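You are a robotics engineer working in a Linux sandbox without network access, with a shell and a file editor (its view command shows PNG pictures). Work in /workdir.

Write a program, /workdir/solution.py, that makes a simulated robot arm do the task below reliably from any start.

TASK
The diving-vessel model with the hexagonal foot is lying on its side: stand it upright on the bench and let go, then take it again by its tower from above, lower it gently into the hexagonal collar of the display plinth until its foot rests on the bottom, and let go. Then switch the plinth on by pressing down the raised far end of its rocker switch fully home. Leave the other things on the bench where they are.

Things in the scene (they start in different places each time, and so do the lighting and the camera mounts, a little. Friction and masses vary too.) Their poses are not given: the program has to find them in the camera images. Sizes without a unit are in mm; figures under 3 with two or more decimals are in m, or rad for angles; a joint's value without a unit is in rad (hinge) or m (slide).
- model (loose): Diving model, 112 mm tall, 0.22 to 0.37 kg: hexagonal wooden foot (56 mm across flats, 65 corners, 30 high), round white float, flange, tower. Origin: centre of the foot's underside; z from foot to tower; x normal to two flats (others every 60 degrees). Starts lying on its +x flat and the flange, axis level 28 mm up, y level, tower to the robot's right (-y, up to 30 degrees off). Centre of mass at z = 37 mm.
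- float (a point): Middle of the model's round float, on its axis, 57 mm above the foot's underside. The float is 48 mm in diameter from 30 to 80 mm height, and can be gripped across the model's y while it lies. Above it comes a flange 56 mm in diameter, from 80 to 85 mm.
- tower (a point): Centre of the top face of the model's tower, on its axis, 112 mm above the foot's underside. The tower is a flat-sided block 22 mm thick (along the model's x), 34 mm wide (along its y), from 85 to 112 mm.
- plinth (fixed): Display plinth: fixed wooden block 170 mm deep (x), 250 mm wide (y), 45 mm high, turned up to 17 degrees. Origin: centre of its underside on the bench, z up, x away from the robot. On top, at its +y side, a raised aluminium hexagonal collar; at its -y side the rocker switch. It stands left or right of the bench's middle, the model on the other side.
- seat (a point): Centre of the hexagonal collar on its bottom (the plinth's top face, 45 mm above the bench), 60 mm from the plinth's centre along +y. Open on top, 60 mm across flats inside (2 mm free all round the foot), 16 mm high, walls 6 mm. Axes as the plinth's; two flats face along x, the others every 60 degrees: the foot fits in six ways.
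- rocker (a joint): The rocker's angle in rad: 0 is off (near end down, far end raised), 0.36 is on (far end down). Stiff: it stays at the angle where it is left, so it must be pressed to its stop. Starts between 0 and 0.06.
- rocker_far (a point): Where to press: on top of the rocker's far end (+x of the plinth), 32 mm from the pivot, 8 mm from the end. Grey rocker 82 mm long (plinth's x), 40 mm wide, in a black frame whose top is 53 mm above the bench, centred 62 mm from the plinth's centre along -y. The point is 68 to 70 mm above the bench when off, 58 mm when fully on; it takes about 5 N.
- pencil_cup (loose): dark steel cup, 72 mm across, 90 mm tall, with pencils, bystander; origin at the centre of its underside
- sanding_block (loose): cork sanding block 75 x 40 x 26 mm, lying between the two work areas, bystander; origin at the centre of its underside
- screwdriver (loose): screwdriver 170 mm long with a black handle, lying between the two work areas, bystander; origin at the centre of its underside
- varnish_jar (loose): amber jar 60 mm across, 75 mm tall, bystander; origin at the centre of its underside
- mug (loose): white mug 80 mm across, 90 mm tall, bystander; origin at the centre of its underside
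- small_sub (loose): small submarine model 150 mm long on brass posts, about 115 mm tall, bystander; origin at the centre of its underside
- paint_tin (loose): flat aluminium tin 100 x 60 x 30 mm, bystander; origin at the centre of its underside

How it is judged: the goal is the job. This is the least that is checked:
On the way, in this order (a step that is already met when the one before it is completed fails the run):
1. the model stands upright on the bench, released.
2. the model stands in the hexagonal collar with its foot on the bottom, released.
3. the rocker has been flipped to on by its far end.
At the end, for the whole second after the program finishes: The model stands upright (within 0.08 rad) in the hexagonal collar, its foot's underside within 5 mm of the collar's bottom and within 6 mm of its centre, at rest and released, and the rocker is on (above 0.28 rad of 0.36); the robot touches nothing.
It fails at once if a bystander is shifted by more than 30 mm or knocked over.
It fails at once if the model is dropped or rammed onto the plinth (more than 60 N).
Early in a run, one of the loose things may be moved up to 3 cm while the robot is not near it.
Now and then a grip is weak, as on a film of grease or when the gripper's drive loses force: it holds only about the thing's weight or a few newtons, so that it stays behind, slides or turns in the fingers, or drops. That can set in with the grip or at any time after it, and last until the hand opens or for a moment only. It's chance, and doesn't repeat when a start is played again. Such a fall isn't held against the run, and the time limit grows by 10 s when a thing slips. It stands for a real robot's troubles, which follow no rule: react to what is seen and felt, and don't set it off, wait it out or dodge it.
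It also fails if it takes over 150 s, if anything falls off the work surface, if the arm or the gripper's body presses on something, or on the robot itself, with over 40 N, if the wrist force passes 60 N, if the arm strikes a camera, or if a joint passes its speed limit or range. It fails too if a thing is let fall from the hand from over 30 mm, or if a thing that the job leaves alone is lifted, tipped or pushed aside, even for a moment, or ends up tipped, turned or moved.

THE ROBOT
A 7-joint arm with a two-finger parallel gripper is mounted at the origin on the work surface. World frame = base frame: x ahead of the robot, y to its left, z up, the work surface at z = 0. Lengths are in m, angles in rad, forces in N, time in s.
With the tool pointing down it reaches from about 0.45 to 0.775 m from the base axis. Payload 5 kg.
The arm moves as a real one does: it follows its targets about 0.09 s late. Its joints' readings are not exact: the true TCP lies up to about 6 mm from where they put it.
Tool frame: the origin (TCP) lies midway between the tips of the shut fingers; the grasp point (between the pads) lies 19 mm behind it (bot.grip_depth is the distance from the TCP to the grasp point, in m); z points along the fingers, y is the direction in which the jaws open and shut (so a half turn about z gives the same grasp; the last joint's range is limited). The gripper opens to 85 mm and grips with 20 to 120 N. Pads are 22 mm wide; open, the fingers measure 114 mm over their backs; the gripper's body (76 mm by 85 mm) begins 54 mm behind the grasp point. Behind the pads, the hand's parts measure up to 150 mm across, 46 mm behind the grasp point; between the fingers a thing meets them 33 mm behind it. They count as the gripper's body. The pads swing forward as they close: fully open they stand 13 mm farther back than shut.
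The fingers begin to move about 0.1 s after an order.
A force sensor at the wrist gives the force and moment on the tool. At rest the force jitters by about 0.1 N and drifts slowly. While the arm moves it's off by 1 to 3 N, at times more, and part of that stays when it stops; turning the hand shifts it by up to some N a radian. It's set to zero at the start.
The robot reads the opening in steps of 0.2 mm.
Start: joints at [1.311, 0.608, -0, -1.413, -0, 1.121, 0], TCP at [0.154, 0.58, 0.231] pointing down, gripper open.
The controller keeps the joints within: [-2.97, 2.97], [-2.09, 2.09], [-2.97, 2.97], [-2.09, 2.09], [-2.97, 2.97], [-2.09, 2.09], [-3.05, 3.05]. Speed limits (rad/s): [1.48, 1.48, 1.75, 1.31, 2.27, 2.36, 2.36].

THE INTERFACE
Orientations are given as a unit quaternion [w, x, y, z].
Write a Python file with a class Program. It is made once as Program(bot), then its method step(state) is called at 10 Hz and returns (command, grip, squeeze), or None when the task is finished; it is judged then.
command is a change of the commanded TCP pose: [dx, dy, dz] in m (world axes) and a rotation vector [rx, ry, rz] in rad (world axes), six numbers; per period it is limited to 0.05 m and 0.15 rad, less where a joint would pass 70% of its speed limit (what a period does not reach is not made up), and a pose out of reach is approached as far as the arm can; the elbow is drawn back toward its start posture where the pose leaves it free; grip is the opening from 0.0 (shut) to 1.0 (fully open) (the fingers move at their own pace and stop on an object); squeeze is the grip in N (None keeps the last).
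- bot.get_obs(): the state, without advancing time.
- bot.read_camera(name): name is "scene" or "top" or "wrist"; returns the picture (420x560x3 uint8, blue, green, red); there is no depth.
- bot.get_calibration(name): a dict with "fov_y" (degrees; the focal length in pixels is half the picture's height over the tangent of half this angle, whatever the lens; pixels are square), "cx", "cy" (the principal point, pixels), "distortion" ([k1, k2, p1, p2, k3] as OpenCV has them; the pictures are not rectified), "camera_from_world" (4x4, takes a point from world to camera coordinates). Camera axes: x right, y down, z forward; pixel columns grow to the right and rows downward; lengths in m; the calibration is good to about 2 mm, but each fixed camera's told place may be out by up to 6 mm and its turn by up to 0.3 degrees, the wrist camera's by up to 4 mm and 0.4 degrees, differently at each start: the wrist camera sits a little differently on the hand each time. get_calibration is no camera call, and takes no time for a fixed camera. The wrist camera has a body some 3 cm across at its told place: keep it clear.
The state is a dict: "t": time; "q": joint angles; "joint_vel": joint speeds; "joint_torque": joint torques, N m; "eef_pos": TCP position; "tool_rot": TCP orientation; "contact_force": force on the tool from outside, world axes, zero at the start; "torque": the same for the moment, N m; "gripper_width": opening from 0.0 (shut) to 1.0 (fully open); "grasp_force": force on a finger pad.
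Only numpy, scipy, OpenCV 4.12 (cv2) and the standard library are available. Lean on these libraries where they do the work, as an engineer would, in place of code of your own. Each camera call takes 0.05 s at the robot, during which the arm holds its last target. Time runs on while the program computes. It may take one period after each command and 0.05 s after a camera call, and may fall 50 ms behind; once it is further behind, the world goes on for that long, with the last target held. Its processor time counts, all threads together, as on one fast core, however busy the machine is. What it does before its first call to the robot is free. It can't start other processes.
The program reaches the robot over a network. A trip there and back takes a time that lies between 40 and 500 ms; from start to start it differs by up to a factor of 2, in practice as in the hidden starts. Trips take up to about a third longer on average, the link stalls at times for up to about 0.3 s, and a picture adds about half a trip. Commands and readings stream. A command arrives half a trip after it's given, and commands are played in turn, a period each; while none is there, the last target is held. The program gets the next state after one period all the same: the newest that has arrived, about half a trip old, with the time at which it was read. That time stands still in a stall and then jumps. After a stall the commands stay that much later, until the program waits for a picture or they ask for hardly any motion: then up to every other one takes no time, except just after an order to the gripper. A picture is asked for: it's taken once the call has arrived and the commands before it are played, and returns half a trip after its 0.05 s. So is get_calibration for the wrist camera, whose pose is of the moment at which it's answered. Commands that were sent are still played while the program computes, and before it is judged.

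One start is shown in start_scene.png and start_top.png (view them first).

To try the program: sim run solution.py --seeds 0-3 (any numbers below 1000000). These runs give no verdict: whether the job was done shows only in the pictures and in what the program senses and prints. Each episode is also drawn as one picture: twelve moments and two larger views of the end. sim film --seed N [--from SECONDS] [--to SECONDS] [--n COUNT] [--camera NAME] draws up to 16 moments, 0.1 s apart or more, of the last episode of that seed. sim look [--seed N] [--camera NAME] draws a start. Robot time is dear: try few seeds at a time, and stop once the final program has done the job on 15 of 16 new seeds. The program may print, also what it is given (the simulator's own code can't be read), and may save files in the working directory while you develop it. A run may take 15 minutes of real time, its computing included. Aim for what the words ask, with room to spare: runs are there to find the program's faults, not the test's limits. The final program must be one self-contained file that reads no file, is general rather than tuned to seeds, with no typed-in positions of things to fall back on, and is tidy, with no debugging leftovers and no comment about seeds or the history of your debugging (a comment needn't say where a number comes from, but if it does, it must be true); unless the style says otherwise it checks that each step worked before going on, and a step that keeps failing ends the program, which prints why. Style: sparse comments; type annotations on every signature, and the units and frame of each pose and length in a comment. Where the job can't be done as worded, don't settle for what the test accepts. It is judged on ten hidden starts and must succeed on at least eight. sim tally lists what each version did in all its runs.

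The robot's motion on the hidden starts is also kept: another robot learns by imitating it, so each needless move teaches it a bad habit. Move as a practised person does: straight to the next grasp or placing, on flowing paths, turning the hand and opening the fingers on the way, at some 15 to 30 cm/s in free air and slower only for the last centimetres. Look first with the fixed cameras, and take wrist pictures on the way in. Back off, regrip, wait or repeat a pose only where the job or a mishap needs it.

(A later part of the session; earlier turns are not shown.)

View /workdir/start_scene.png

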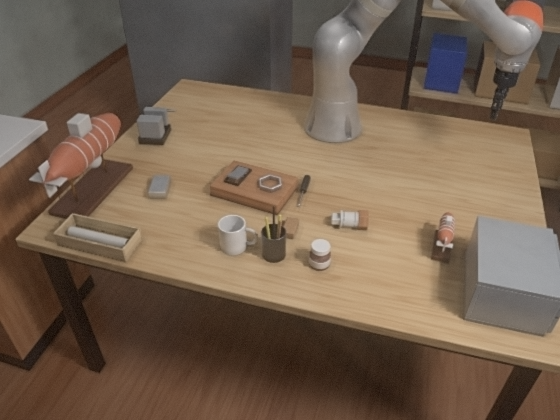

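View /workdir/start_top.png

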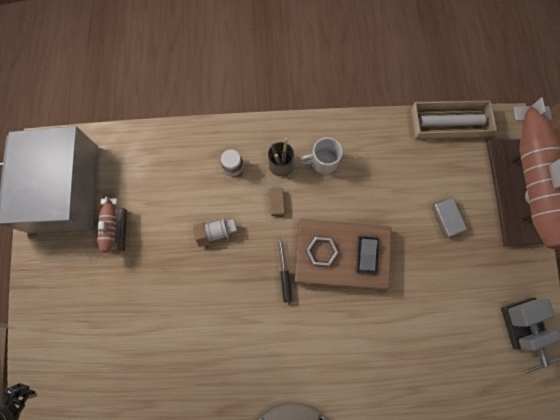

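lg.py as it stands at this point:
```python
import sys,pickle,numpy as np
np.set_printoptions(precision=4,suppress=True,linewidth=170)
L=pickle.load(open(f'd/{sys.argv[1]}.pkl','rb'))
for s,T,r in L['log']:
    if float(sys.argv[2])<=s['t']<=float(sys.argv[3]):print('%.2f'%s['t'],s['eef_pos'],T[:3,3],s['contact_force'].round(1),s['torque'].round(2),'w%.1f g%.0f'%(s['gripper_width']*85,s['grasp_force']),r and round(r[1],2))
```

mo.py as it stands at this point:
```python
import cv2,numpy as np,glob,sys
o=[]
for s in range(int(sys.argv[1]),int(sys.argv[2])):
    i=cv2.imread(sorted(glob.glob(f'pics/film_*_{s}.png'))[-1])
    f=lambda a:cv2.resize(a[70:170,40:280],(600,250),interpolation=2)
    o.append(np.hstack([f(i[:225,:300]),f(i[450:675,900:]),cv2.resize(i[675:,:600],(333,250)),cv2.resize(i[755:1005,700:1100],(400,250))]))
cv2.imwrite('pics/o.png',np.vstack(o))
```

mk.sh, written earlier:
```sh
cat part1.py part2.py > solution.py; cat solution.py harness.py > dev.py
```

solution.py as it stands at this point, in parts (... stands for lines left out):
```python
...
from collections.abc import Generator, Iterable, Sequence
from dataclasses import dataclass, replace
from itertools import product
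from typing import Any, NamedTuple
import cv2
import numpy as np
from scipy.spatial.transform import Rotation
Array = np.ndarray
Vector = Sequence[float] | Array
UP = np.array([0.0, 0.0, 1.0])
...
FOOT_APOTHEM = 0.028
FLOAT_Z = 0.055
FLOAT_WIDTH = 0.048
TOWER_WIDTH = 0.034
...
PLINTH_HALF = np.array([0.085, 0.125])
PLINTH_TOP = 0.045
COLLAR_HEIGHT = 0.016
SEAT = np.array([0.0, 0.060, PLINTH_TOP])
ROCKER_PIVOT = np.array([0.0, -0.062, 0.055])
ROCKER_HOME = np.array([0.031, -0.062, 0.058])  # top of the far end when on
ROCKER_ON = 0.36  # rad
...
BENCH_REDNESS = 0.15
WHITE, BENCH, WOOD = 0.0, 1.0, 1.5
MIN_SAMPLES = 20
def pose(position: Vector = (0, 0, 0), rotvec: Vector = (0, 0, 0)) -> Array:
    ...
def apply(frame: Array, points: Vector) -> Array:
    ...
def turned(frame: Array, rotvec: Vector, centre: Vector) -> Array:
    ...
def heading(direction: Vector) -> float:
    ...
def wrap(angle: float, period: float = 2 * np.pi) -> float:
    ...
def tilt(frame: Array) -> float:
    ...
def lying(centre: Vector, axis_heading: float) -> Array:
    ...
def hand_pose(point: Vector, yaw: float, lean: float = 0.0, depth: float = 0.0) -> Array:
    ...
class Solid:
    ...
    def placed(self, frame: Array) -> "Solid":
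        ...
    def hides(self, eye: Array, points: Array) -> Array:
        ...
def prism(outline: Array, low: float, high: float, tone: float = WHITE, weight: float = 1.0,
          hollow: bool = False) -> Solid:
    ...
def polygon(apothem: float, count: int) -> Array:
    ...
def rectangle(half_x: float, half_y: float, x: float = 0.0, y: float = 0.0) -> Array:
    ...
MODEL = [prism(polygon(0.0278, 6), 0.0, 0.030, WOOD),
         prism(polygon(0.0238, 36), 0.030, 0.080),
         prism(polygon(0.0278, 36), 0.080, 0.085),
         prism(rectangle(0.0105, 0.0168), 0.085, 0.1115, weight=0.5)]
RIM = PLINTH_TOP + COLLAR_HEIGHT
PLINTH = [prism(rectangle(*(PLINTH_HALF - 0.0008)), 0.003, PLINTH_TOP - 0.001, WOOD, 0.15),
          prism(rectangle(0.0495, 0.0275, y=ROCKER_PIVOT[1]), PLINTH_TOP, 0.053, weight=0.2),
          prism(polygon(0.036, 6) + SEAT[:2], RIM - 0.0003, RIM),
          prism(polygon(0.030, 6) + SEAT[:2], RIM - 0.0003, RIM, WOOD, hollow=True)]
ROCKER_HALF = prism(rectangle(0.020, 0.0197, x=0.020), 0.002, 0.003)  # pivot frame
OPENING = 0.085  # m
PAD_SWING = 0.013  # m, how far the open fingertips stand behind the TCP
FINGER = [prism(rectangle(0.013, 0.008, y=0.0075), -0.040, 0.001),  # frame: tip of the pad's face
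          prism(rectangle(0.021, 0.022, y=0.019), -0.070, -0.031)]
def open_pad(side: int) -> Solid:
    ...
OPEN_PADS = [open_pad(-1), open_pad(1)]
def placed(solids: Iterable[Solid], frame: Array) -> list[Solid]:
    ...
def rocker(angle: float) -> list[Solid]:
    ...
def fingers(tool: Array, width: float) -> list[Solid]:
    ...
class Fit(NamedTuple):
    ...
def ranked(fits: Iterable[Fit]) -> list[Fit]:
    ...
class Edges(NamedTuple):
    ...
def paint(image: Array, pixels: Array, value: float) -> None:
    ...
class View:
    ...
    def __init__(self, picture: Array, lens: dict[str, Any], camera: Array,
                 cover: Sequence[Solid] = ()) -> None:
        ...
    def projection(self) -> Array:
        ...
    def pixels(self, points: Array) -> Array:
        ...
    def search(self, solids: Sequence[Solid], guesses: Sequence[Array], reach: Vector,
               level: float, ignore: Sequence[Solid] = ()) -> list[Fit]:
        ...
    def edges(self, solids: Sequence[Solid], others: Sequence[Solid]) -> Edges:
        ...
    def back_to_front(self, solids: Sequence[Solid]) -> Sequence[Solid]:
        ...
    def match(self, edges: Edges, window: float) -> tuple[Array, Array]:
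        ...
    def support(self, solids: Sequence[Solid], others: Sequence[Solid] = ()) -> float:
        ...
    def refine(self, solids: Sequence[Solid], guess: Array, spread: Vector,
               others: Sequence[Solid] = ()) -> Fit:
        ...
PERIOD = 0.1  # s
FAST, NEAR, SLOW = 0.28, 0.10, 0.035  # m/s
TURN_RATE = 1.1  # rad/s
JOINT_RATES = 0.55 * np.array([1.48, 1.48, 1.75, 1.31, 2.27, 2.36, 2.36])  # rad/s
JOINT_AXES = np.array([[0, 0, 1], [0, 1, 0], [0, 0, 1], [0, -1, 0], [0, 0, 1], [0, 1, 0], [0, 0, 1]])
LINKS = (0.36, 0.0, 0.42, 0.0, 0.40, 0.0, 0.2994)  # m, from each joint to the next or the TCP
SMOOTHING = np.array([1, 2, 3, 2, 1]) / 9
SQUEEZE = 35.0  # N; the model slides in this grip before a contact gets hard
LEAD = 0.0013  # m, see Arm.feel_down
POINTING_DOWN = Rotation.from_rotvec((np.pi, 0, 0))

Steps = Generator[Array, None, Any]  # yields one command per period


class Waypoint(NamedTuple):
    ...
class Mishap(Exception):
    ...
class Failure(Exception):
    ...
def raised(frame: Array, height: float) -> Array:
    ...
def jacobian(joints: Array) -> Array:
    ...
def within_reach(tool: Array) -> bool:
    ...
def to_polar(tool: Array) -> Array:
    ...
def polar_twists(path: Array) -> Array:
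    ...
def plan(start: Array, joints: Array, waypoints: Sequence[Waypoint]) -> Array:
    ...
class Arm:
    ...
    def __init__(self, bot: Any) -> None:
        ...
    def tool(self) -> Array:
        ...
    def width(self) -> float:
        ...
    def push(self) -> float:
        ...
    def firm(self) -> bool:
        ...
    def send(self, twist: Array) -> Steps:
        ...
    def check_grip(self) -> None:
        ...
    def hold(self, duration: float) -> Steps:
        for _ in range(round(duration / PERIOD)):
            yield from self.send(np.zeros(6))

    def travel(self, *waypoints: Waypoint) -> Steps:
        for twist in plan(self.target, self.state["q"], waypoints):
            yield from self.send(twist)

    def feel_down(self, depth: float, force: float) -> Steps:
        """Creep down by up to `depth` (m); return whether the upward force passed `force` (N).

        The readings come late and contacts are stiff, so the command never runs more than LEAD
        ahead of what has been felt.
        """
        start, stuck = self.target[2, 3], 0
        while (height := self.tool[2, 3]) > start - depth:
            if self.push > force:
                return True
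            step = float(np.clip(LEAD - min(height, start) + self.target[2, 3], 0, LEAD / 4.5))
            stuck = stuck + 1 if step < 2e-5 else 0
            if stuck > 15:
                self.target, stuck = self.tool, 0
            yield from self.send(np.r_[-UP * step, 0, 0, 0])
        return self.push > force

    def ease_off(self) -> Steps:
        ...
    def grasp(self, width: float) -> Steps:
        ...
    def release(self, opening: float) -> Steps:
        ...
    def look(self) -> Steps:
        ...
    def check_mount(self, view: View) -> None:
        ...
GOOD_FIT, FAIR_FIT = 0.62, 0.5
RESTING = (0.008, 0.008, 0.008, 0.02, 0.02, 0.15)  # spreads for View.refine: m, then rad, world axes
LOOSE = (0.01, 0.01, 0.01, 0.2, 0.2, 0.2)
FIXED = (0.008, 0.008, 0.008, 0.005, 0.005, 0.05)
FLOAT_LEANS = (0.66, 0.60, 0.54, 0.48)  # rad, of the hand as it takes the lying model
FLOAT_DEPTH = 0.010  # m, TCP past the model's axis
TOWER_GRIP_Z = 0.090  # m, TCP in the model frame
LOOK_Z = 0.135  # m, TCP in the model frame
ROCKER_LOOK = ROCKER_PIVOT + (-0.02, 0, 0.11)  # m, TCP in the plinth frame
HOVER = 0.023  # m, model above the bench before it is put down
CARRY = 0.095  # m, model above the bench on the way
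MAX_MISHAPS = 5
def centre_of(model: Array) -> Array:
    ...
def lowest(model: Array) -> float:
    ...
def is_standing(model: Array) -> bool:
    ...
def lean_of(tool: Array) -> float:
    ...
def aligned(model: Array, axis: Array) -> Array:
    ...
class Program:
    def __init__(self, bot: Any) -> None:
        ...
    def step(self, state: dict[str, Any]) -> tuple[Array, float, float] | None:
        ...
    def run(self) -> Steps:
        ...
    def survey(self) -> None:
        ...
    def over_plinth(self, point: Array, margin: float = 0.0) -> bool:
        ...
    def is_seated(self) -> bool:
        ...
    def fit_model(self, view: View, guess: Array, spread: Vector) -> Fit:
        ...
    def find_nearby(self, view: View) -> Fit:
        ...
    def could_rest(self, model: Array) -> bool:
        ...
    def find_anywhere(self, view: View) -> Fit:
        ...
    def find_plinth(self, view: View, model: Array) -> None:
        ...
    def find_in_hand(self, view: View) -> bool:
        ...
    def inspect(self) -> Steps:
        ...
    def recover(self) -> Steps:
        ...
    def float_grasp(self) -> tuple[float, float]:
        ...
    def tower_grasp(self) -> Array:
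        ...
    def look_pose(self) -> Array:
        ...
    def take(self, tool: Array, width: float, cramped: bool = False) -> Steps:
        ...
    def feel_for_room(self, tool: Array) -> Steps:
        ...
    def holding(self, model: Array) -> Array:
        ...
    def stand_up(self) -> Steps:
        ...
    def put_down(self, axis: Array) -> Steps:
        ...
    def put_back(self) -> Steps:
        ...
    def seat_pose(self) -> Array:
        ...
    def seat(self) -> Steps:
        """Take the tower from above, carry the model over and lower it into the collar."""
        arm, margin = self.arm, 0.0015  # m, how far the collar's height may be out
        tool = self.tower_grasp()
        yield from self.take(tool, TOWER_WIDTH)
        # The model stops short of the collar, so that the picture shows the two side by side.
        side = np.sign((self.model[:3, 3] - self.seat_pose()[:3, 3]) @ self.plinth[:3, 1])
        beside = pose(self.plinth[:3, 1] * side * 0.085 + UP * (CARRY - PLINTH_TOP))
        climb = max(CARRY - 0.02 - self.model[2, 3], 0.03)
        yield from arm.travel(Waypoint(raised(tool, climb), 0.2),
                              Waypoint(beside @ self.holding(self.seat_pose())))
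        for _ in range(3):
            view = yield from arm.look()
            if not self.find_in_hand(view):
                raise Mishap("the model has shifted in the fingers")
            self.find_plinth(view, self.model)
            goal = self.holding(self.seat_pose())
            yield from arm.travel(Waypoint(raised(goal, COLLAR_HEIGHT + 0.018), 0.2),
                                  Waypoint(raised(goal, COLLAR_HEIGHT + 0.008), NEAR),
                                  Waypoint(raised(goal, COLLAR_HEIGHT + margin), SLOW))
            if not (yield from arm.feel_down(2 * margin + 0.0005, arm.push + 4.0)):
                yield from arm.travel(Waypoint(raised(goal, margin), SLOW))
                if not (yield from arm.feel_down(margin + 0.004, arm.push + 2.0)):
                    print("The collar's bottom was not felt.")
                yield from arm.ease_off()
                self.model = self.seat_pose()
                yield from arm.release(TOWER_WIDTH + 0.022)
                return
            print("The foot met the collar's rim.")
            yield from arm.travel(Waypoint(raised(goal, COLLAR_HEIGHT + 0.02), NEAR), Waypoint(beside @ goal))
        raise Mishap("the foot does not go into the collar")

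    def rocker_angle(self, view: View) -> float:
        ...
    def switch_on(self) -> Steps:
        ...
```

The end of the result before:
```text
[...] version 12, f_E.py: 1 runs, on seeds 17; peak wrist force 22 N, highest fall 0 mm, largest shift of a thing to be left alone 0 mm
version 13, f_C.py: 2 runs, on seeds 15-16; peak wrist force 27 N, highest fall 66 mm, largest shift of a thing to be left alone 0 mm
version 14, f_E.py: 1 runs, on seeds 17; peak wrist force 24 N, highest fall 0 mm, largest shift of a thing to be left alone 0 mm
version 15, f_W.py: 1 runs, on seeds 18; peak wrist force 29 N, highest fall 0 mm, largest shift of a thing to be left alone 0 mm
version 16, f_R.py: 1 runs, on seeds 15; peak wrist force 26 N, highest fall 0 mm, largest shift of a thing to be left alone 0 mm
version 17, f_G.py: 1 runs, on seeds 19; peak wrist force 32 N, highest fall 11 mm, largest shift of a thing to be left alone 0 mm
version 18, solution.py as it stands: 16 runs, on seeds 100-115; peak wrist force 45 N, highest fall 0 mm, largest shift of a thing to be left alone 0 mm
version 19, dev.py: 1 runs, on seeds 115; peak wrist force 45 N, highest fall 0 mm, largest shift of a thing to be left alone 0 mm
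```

```bash
cd /workdir; python3 lg.py r580_172 23.6 25.7; python3 - <<'E'
import pickle,glob,os,numpy as np
for f in sorted(glob.glob('d/r*.pkl'),key=os.path.getmtime)[-8:]:
    L=pickle.load(open(f,'rb'))['log'];out=[]
    for i in range(1,len(L)):
        if L[i][2] and L[i][2][1]>.5 and L[i-1][2][1]==0:
            w=L[i-3:i+12];out.append((round(L[i][0]['t'],1),round(max(s['contact_force'][2] for s,_,_ in w))))
    print(f,out)
E
```

```text
23.68 [ 0.4767 -0.1511  0.1394] [ 0.4767 -0.1511  0.1367] [ 0.3  0.4 -2.9] [-0.02 -0.03  0.01] w33.3 g36 0.0
23.77 [ 0.4767 -0.1511  0.1385] [ 0.4767 -0.1511  0.1367] [-0.2  0.3 -2.9] [-0.01 -0.03 -0.  ] w33.3 g36 0.0
23.87 [ 0.4767 -0.1511  0.1381] [ 0.4767 -0.1511  0.1367] [ 0.1  0.3 -2.5] [-0.01 -0.01  0.02] w33.3 g36 0.0
23.98 [ 0.4767 -0.1511  0.1378] [ 0.4767 -0.1511  0.1365] [ 0.3 -0.1 -2.7] [-0.02 -0.03  0.02] w33.3 g36 0.0
24.11 [ 0.4767 -0.1511  0.1375] [ 0.4767 -0.1511  0.1362] [ 0.4  0.5 -2.4] [-0.01 -0.04  0.01] w33.3 g36 0.0
24.20 [ 0.4767 -0.1511  0.1372] [ 0.4767 -0.1511  0.1359] [ 0.4  0.4 -2.4] [ 0.   -0.01 -0.01] w33.3 g36 0.0
24.27 [ 0.4767 -0.1511  0.137 ] [ 0.4767 -0.1511  0.1357] [ 0.2  0.3 -2.7] [-0.01 -0.02  0.01] w33.3 g36 0.0
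24.33 [ 0.4767 -0.1511  0.1369] [ 0.4767 -0.1511  0.1356] [ 0.7  0.4 -2.5] [-0.01 -0.04  0.01] w33.3 g36 0.0
24.51 [ 0.4767 -0.1511  0.1367] [ 0.4767 -0.1511  0.1354] [ 0.1  0.3 -1.3] [-0.    0.04 -0.01] w33.3 g36 0.0
24.60 [ 0.4767 -0.1511  0.1367] [ 0.4767 -0.1511  0.1354] [-0.2  0.4 -1.1] [-0.    0.05 -0.  ] w33.3 g36 0.0
24.71 [ 0.4767 -0.1511  0.1367] [ 0.4767 -0.1511  0.1367] [-1.1  1.1  5.9] [ 0.11  0.32 -0.01] w33.3 g37 0.0
24.80 [ 0.4768 -0.1511  0.1366] [ 0.4767 -0.1511  0.1367] [-3.3  2.  15. ] [ 0.32  0.75 -0.01] w33.3 g38 0.66
24.90 [ 0.4768 -0.1511  0.1365] [ 0.4767 -0.1511  0.1367] [-5.3  2.9 25.5] [ 0.55  1.24 -0.02] w33.3 g39 0.66
24.93 [ 0.4769 -0.1511  0.1365] [ 0.4767 -0.1511  0.1367] [-6.2  3.2 27.8] [ 0.58  1.34 -0.03] w33.3 g40 0.66
25.02 [ 0.4769 -0.1511  0.1365] [ 0.4767 -0.1511  0.1367] [-7.8  3.9 35.3] [ 0.75  1.75 -0.02] w33.3 g41 0.66
25.11 [ 0.4769 -0.1511  0.1364] [ 0.4766 -0.151   0.1398] [-8.7  4.5 40. ] [ 0.84  1.98 -0.02] w33.3 g41 0.66
25.29 [ 0.4769 -0.1511  0.1364] [ 0.4765 -0.1509  0.1479] [-9.1  4.6 41.2] [ 0.89  2.07 -0.02] w33.3 g42 0.66
25.40 [ 0.4768 -0.1511  0.1367] [ 0.4763 -0.1508  0.1611] [-1.6  1.   2.8] [ 0.1   0.39 -0.01] w33.3 g37 0.66
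25.48 [ 0.4767 -0.1511  0.1367] [ 0.4762 -0.1506  0.1731] [0.5 0.5 0.2] [-0.01 -0.01  0.01] w35.5 g0 0.66
25.57 [ 0.4768 -0.1511  0.1367] [ 0.4761 -0.1505  0.1801] [0.3 0.3 0. ] [-0.02 -0.03  0.  ] w50.0 g0 0.66
25.67 [ 0.4768 -0.1511  0.1367] [ 0.476  -0.1505  0.182 ] [0.2 0.1 0.4] [-0.02 -0.03  0.01] w55.9 g0 0.66
d/r520_-220.pkl [(13.9, 24), (30.0, 9)]
d/r602_166.pkl [(11.9, 52)]
d/r594_160.pkl [(13.5, 12), (20.7, 1), (44.4, 15), (57.4, 12), (71.6, 25)]
d/r510_-238.pkl [(10.2, 12), (12.3, 12), (30.8, 20)]
d/r576_180.pkl [(12.8, 20), (22.6, 23), (31.9, 16), (45.3, 28)]
d/r534_-264.pkl [(15.2, 19), (36.2, 18)]
d/r578_194.pkl [(11.4, 12), (19.7, 0), (28.3, 30)]
d/r580_172.pkl [(11.4, 14), (24.8, 41)]
```

```bash
cd /workdir; python3 - <<'E'
def rep(a,b):
    global s
    assert a in s,a
    s=s.replace(a,b)
s=open('part2.py').read()
rep("LEAD = 0.0013  # m, see Arm.feel_down","LEAD, GENTLE_LEAD = 0.0013, 0.0005  # m, see Arm.feel_down")
rep("def feel_down(self, depth: float, force: float)","def feel_down(self, depth: float, force: float, lead: float = LEAD)")
rep("more than LEAD\n        ahead","more than `lead`\n        (m) ahead")
rep("np.clip(LEAD - min(height, start) + self.target[2, 3], 0, LEAD / 4.5)","np.clip(lead - min(height, start) + self.target[2, 3], 0, lead / 4.5)")
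rep('''Waypoint(raised(goal, margin), SLOW))
                if not (yield from arm.feel_down(margin + 0.004, arm.push + 2.0)):''','''Waypoint(raised(goal, margin / 2), SLOW))
                if not (yield from arm.feel_down(0.0045, arm.push + 2.0, GENTLE_LEAD)):''')
open('part2.py','w').write(s)
E
sh mk.sh; sim run dev.py --seeds 115 | grep -v 'look\|find'; sim run dev.py --seeds 110 | grep -v 'look\|find'; python3 - <<'E'
import pickle,glob,os,numpy as np
for f in sorted(glob.glob('d/r*.pkl'),key=os.path.getmtime)[-2:]:
    L=pickle.load(open(f,'rb'))['log'];out=[]
    for i in range(1,len(L)):
        if L[i][2] and L[i][2][1]>.5 and L[i-1][2][1]==0:
            w=L[i-3:i+12];out.append((round(L[i][0]['t'],1),round(max(s['contact_force'][2] for s,_,_ in w))))
    print(f,out)
E
```

```text
seed 115: ran (32.68 s, 0.17 s of it while the program computed)
  peaks (forces smoothed over 0.04 s; joint_speed as a share of its limit): {'wrist_N': 22.53, 'joint_speed': 0.56}
  printed:
        feel True went 1.7 mm in 1.2s, F -2.3->0.7
        feel False went 3.6 mm in 2.2s, F -2.6->-2.4
        feel True went 0.6 mm in 1.5s, F -2.6->0.9
        feel True went 0.9 mm in 1.0s, F 6.1->12.2
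        rocker 0.3 [0.35, 0.34, 0.37, 0.4, 0.44, 0.52, 0.58]
    Done: the model stands in the collar and the plinth is on.
    file r580_172
seed 115 drawn, picture: /workdir/pics/film_52_115.png
1 run
seed 110: ran (35.28 s, 0.22 s of it while the program computed)
  peaks (forces smoothed over 0.04 s; joint_speed as a share of its limit): {'wrist_N': 28.12, 'joint_speed': 0.56}
  printed:
        feel True went 2.7 mm in 1.9s, F -2.8->2.1
        feel False went 3.5 mm in 2.3s, F -2.7->-2.6
        feel True went 1.2 mm in 2.1s, F -2.6->1.6
        feel True went 1.0 mm in 1.3s, F 6.1->13.9
        rocker 0.3 [0.36, 0.38, 0.39, 0.41, 0.45, 0.51, 0.58]
    Done: the model stands in the collar and the plinth is on.
    file r596_166
seed 110 drawn, picture: /workdir/pics/film_53_110.png
1 run
d/r580_172.pkl [(11.3, 12), (24.4, 14)]
d/r596_166.pkl [(12.3, 16), (26.7, 7)]
```

```bash
cd /workdir; sim run solution.py --seeds 200-207 | grep -v 'drawn\|printed'; python3 mo.py 200 208; cp pics/o.png pics/o1.png; sim run solution.py --seeds 208-215 | grep -v 'drawn\|printed'; python3 mo.py 208 216; sim tally | tail -3
```

View /workdir/pics/o1.png

View /workdir/pics/o.png

```text
seed 200: ran (42.15 s, 0.14 s of it while the program computed)
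  peaks (forces smoothed over 0.04 s; joint_speed as a share of its limit): {'wrist_N': 30.23, 'joint_speed': 0.57}
    Done: the model stands in the collar and the plinth is on.
seed 201: ran (37.12 s, 0.14 s of it while the program computed)
  peaks (forces smoothed over 0.04 s; joint_speed as a share of its limit): {'wrist_N': 22.94, 'joint_speed': 0.57}
    Done: the model stands in the collar and the plinth is on.
seed 202: ran (42.91 s, 0.14 s of it while the program computed)
  peaks (forces smoothed over 0.04 s; joint_speed as a share of its limit): {'wrist_N': 25.17, 'joint_speed': 0.57}
    Done: the model stands in the collar and the plinth is on.
seed 203: ran (38.63 s, 0.15 s of it while the program computed)
  peaks (forces smoothed over 0.04 s; joint_speed as a share of its limit): {'wrist_N': 18.08, 'joint_speed': 0.57}
    Done: the model stands in the collar and the plinth is on.
seed 204: ran (37.88 s, 0.16 s of it while the program computed)
  peaks (forces smoothed over 0.04 s; joint_speed as a share of its limit): {'wrist_N': 27.32, 'joint_speed': 0.57}
    Done: the model stands in the collar and the plinth is on.
seed 205: ran (38.91 s, 0.13 s of it while the program computed)
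  peaks (forces smoothed over 0.04 s; joint_speed as a share of its limit): {'wrist_N': 24.08, 'joint_speed': 0.57}
    Done: the model stands in the collar and the plinth is on.
seed 206: ran (46.73 s, 0.14 s of it while the program computed)
  peaks (forces smoothed over 0.04 s; joint_speed as a share of its limit): {'wrist_N': 25.25, 'joint_speed': 0.56}
    At 8.6 s: the grip has gone weak.
    At 10.0 s: the model slipped out of the fingers.
    Done: the model stands in the collar and the plinth is on.
seed 207: ran (43.81 s, 0.09 s of it while the program computed)
  peaks (forces smoothed over 0.04 s; joint_speed as a share of its limit): {'wrist_N': 24.66, 'joint_speed': 0.56}
    Done: the model stands in the collar and the plinth is on.
8 run
seed 208: ran (39.98 s, 0.1 s of it while the program computed)
  peaks (forces smoothed over 0.04 s; joint_speed as a share of its limit): {'wrist_N': 23.45, 'joint_speed': 0.56}
    Done: the model stands in the collar and the plinth is on.
seed 209: ran (38.41 s, 0.09 s of it while the program computed)
  peaks (forces smoothed over 0.04 s; joint_speed as a share of its limit): {'wrist_N': 28.8, 'joint_speed': 0.56}
    Done: the model stands in the collar and the plinth is on.
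seed 210: ran (36.18 s, 0.1 s of it while the program computed)
  peaks (forces smoothed over 0.04 s; joint_speed as a share of its limit): {'wrist_N': 22.87, 'joint_speed': 0.55}
    Done: the model stands in the collar and the plinth is on.
seed 211: ran (46.88 s, 0.14 s of it while the program computed)
  peaks (forces smoothed over 0.04 s; joint_speed as a share of its limit): {'wrist_N': 24.66, 'joint_speed': 0.57}
    At 7.7 s: the grip has gone weak.
    At 9.1 s: the model slipped out of the fingers.
    At 13.0 s: the grip has gone weak.
    At 14.3 s: the model slipped out of the fingers.
    Done: the model stands in the collar and the plinth is on.
seed 212: ran (38.58 s, 0.14 s of it while the program computed)
  peaks (forces smoothed over 0.04 s; joint_speed as a share of its limit): {'wrist_N': 24.74, 'joint_speed': 0.56}
    Done: the model stands in the collar and the plinth is on.
seed 213: ran (32.77 s, 0.09 s of it while the program computed)
  peaks (forces smoothed over 0.04 s; joint_speed as a share of its limit): {'wrist_N': 18.66, 'joint_speed': 0.56}
    Done: the model stands in the collar and the plinth is on.
seed 214: ran (40.08 s, 0.14 s of it while the program computed)
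  peaks (forces smoothed over 0.04 s; joint_speed as a share of its limit): {'wrist_N': 25.1, 'joint_speed': 0.58}
    At 17.1 s: the grip has gone weak.
    At 17.6 s: the model slipped out of the fingers.
    Done: the model stands in the collar and the plinth is on.
seed 215: ran (43.63 s, 0.15 s of it while the program computed)
  peaks (forces smoothed over 0.04 s; joint_speed as a share of its limit): {'wrist_N': 20.74, 'joint_speed': 0.56}
    Done: the model stands in the collar and the plinth is on.
8 run
version 19, dev.py: 1 runs, on seeds 115; peak wrist force 45 N, highest fall 0 mm, largest shift of a thing to be left alone 0 mm
version 20, dev.py: 2 runs, on seeds 110,115; peak wrist force 28 N, highest fall 0 mm, largest shift of a thing to be left alone 0 mm
version 21, solution.py as it stands: 16 runs, on seeds 200-215; peak wrist force 30 N, highest fall 0 mm, largest shift of a thing to be left alone 0 mm
```

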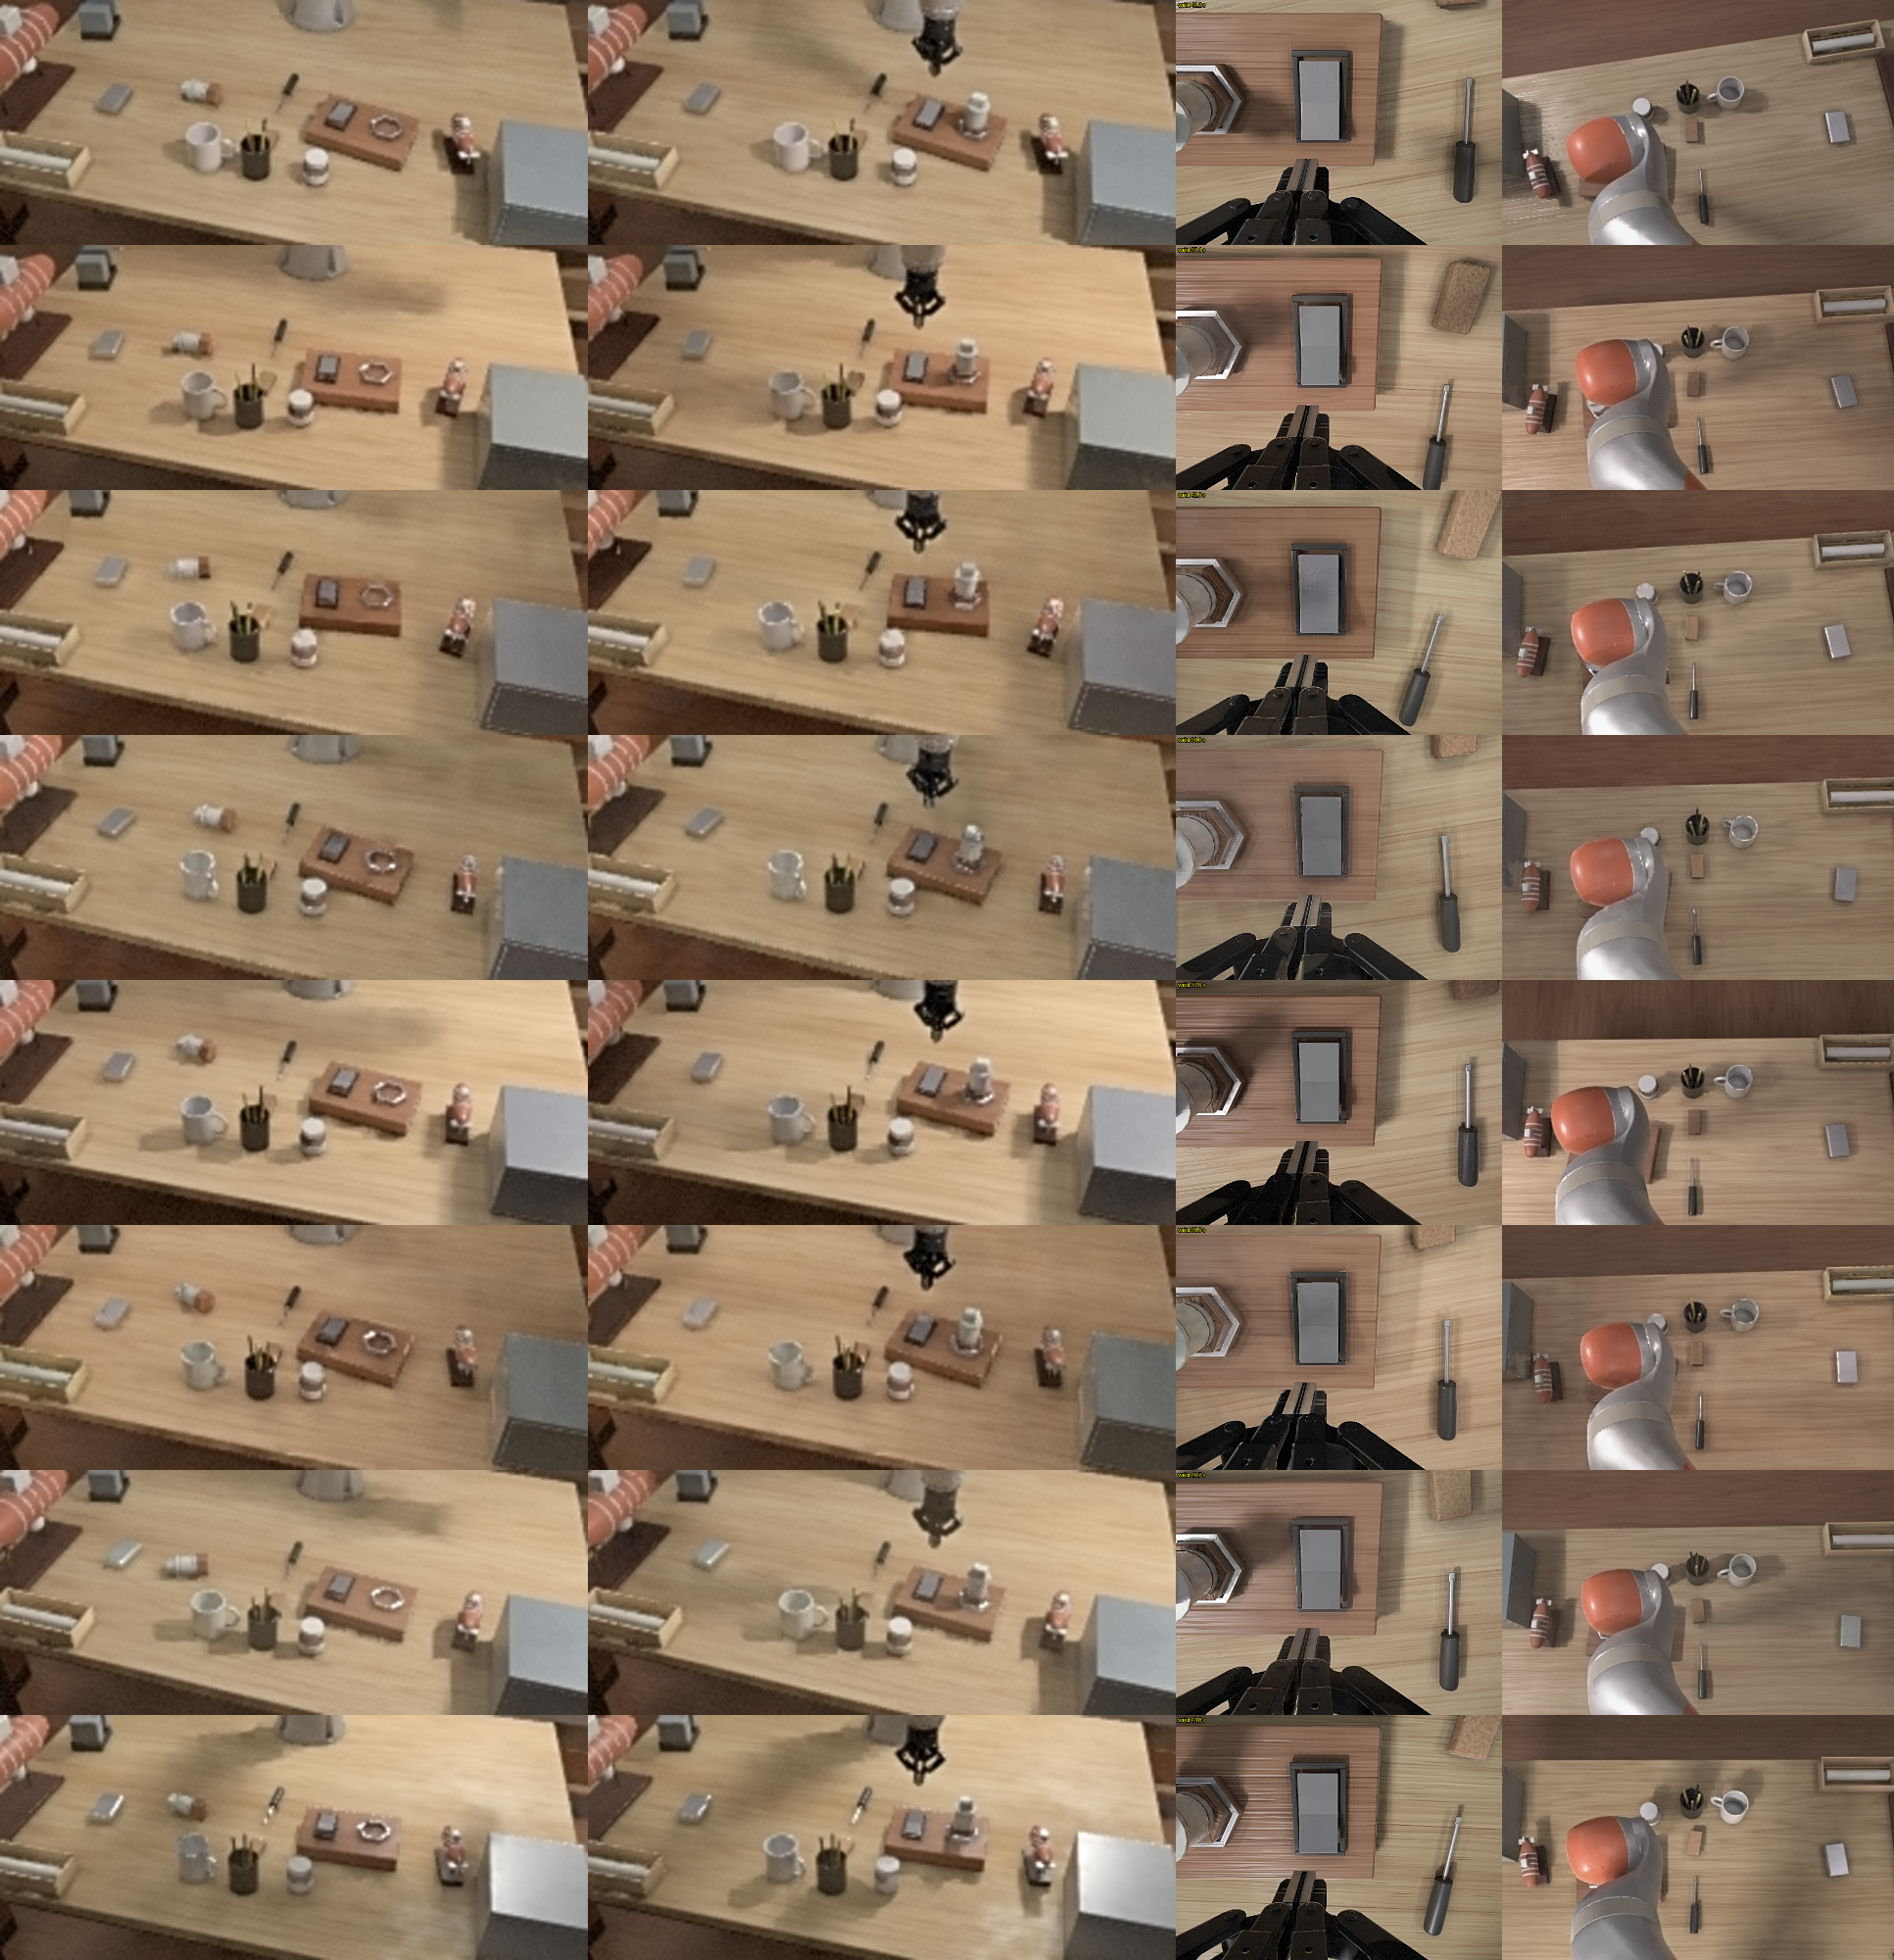

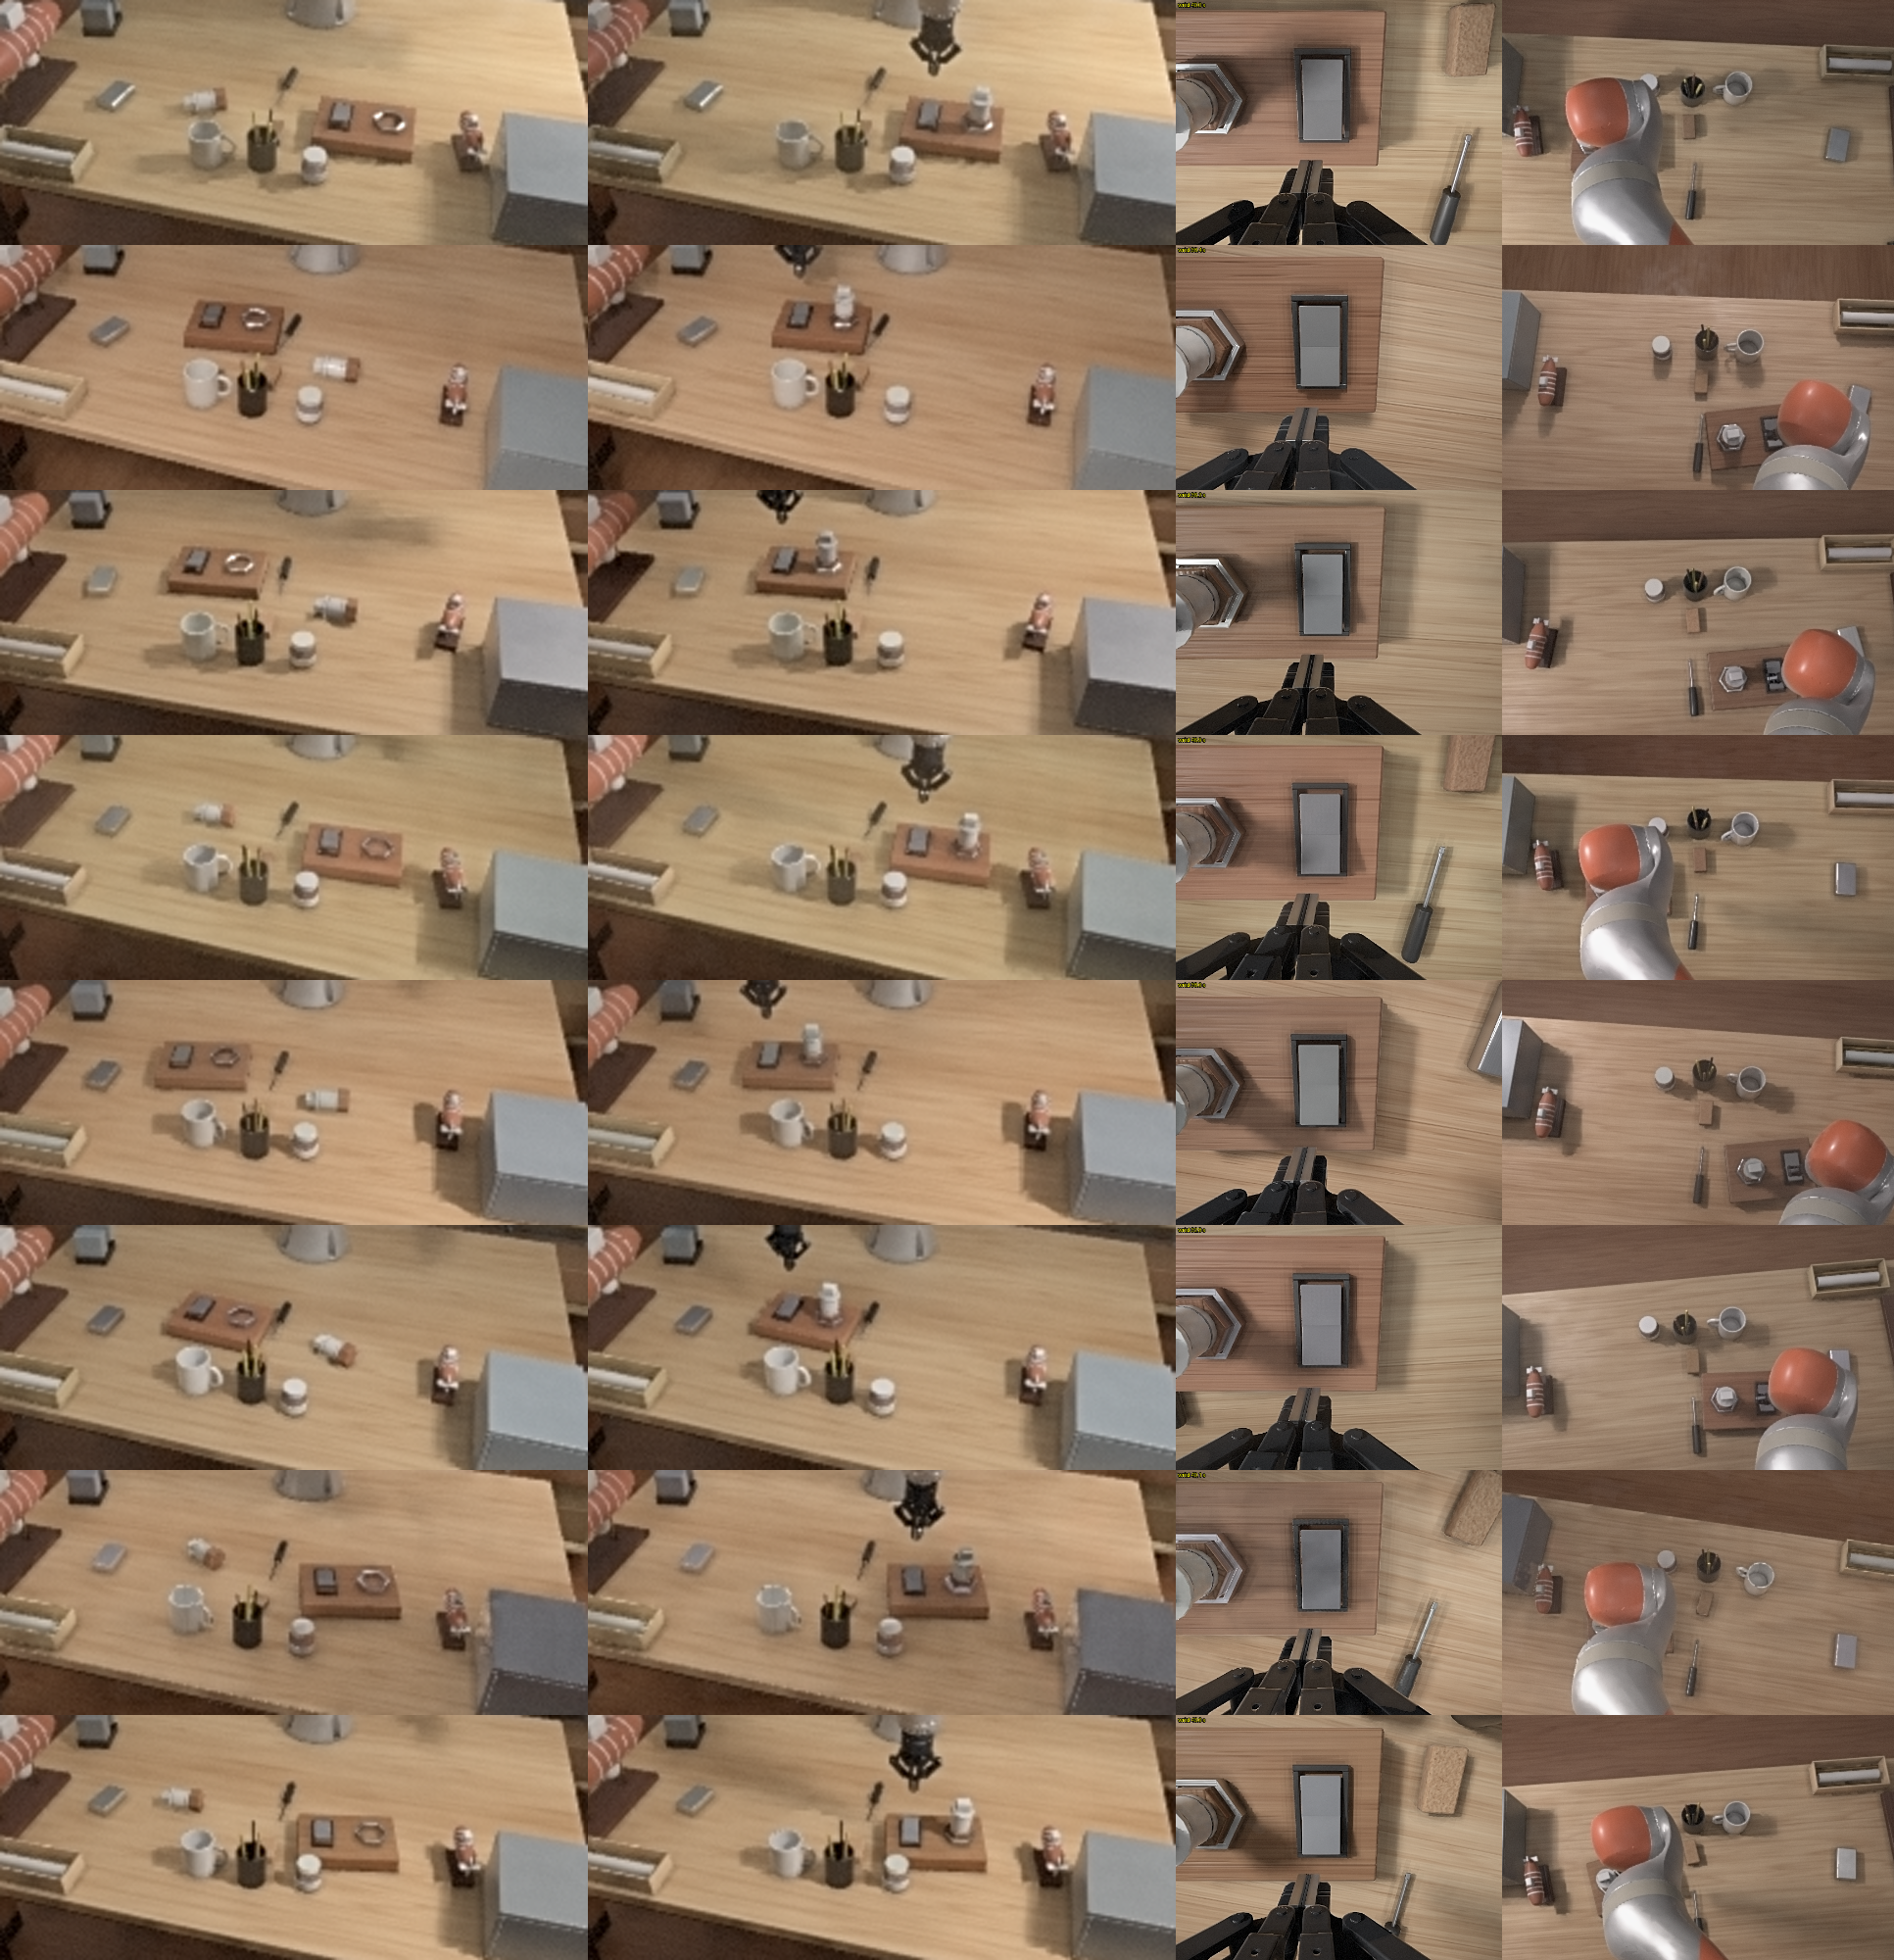

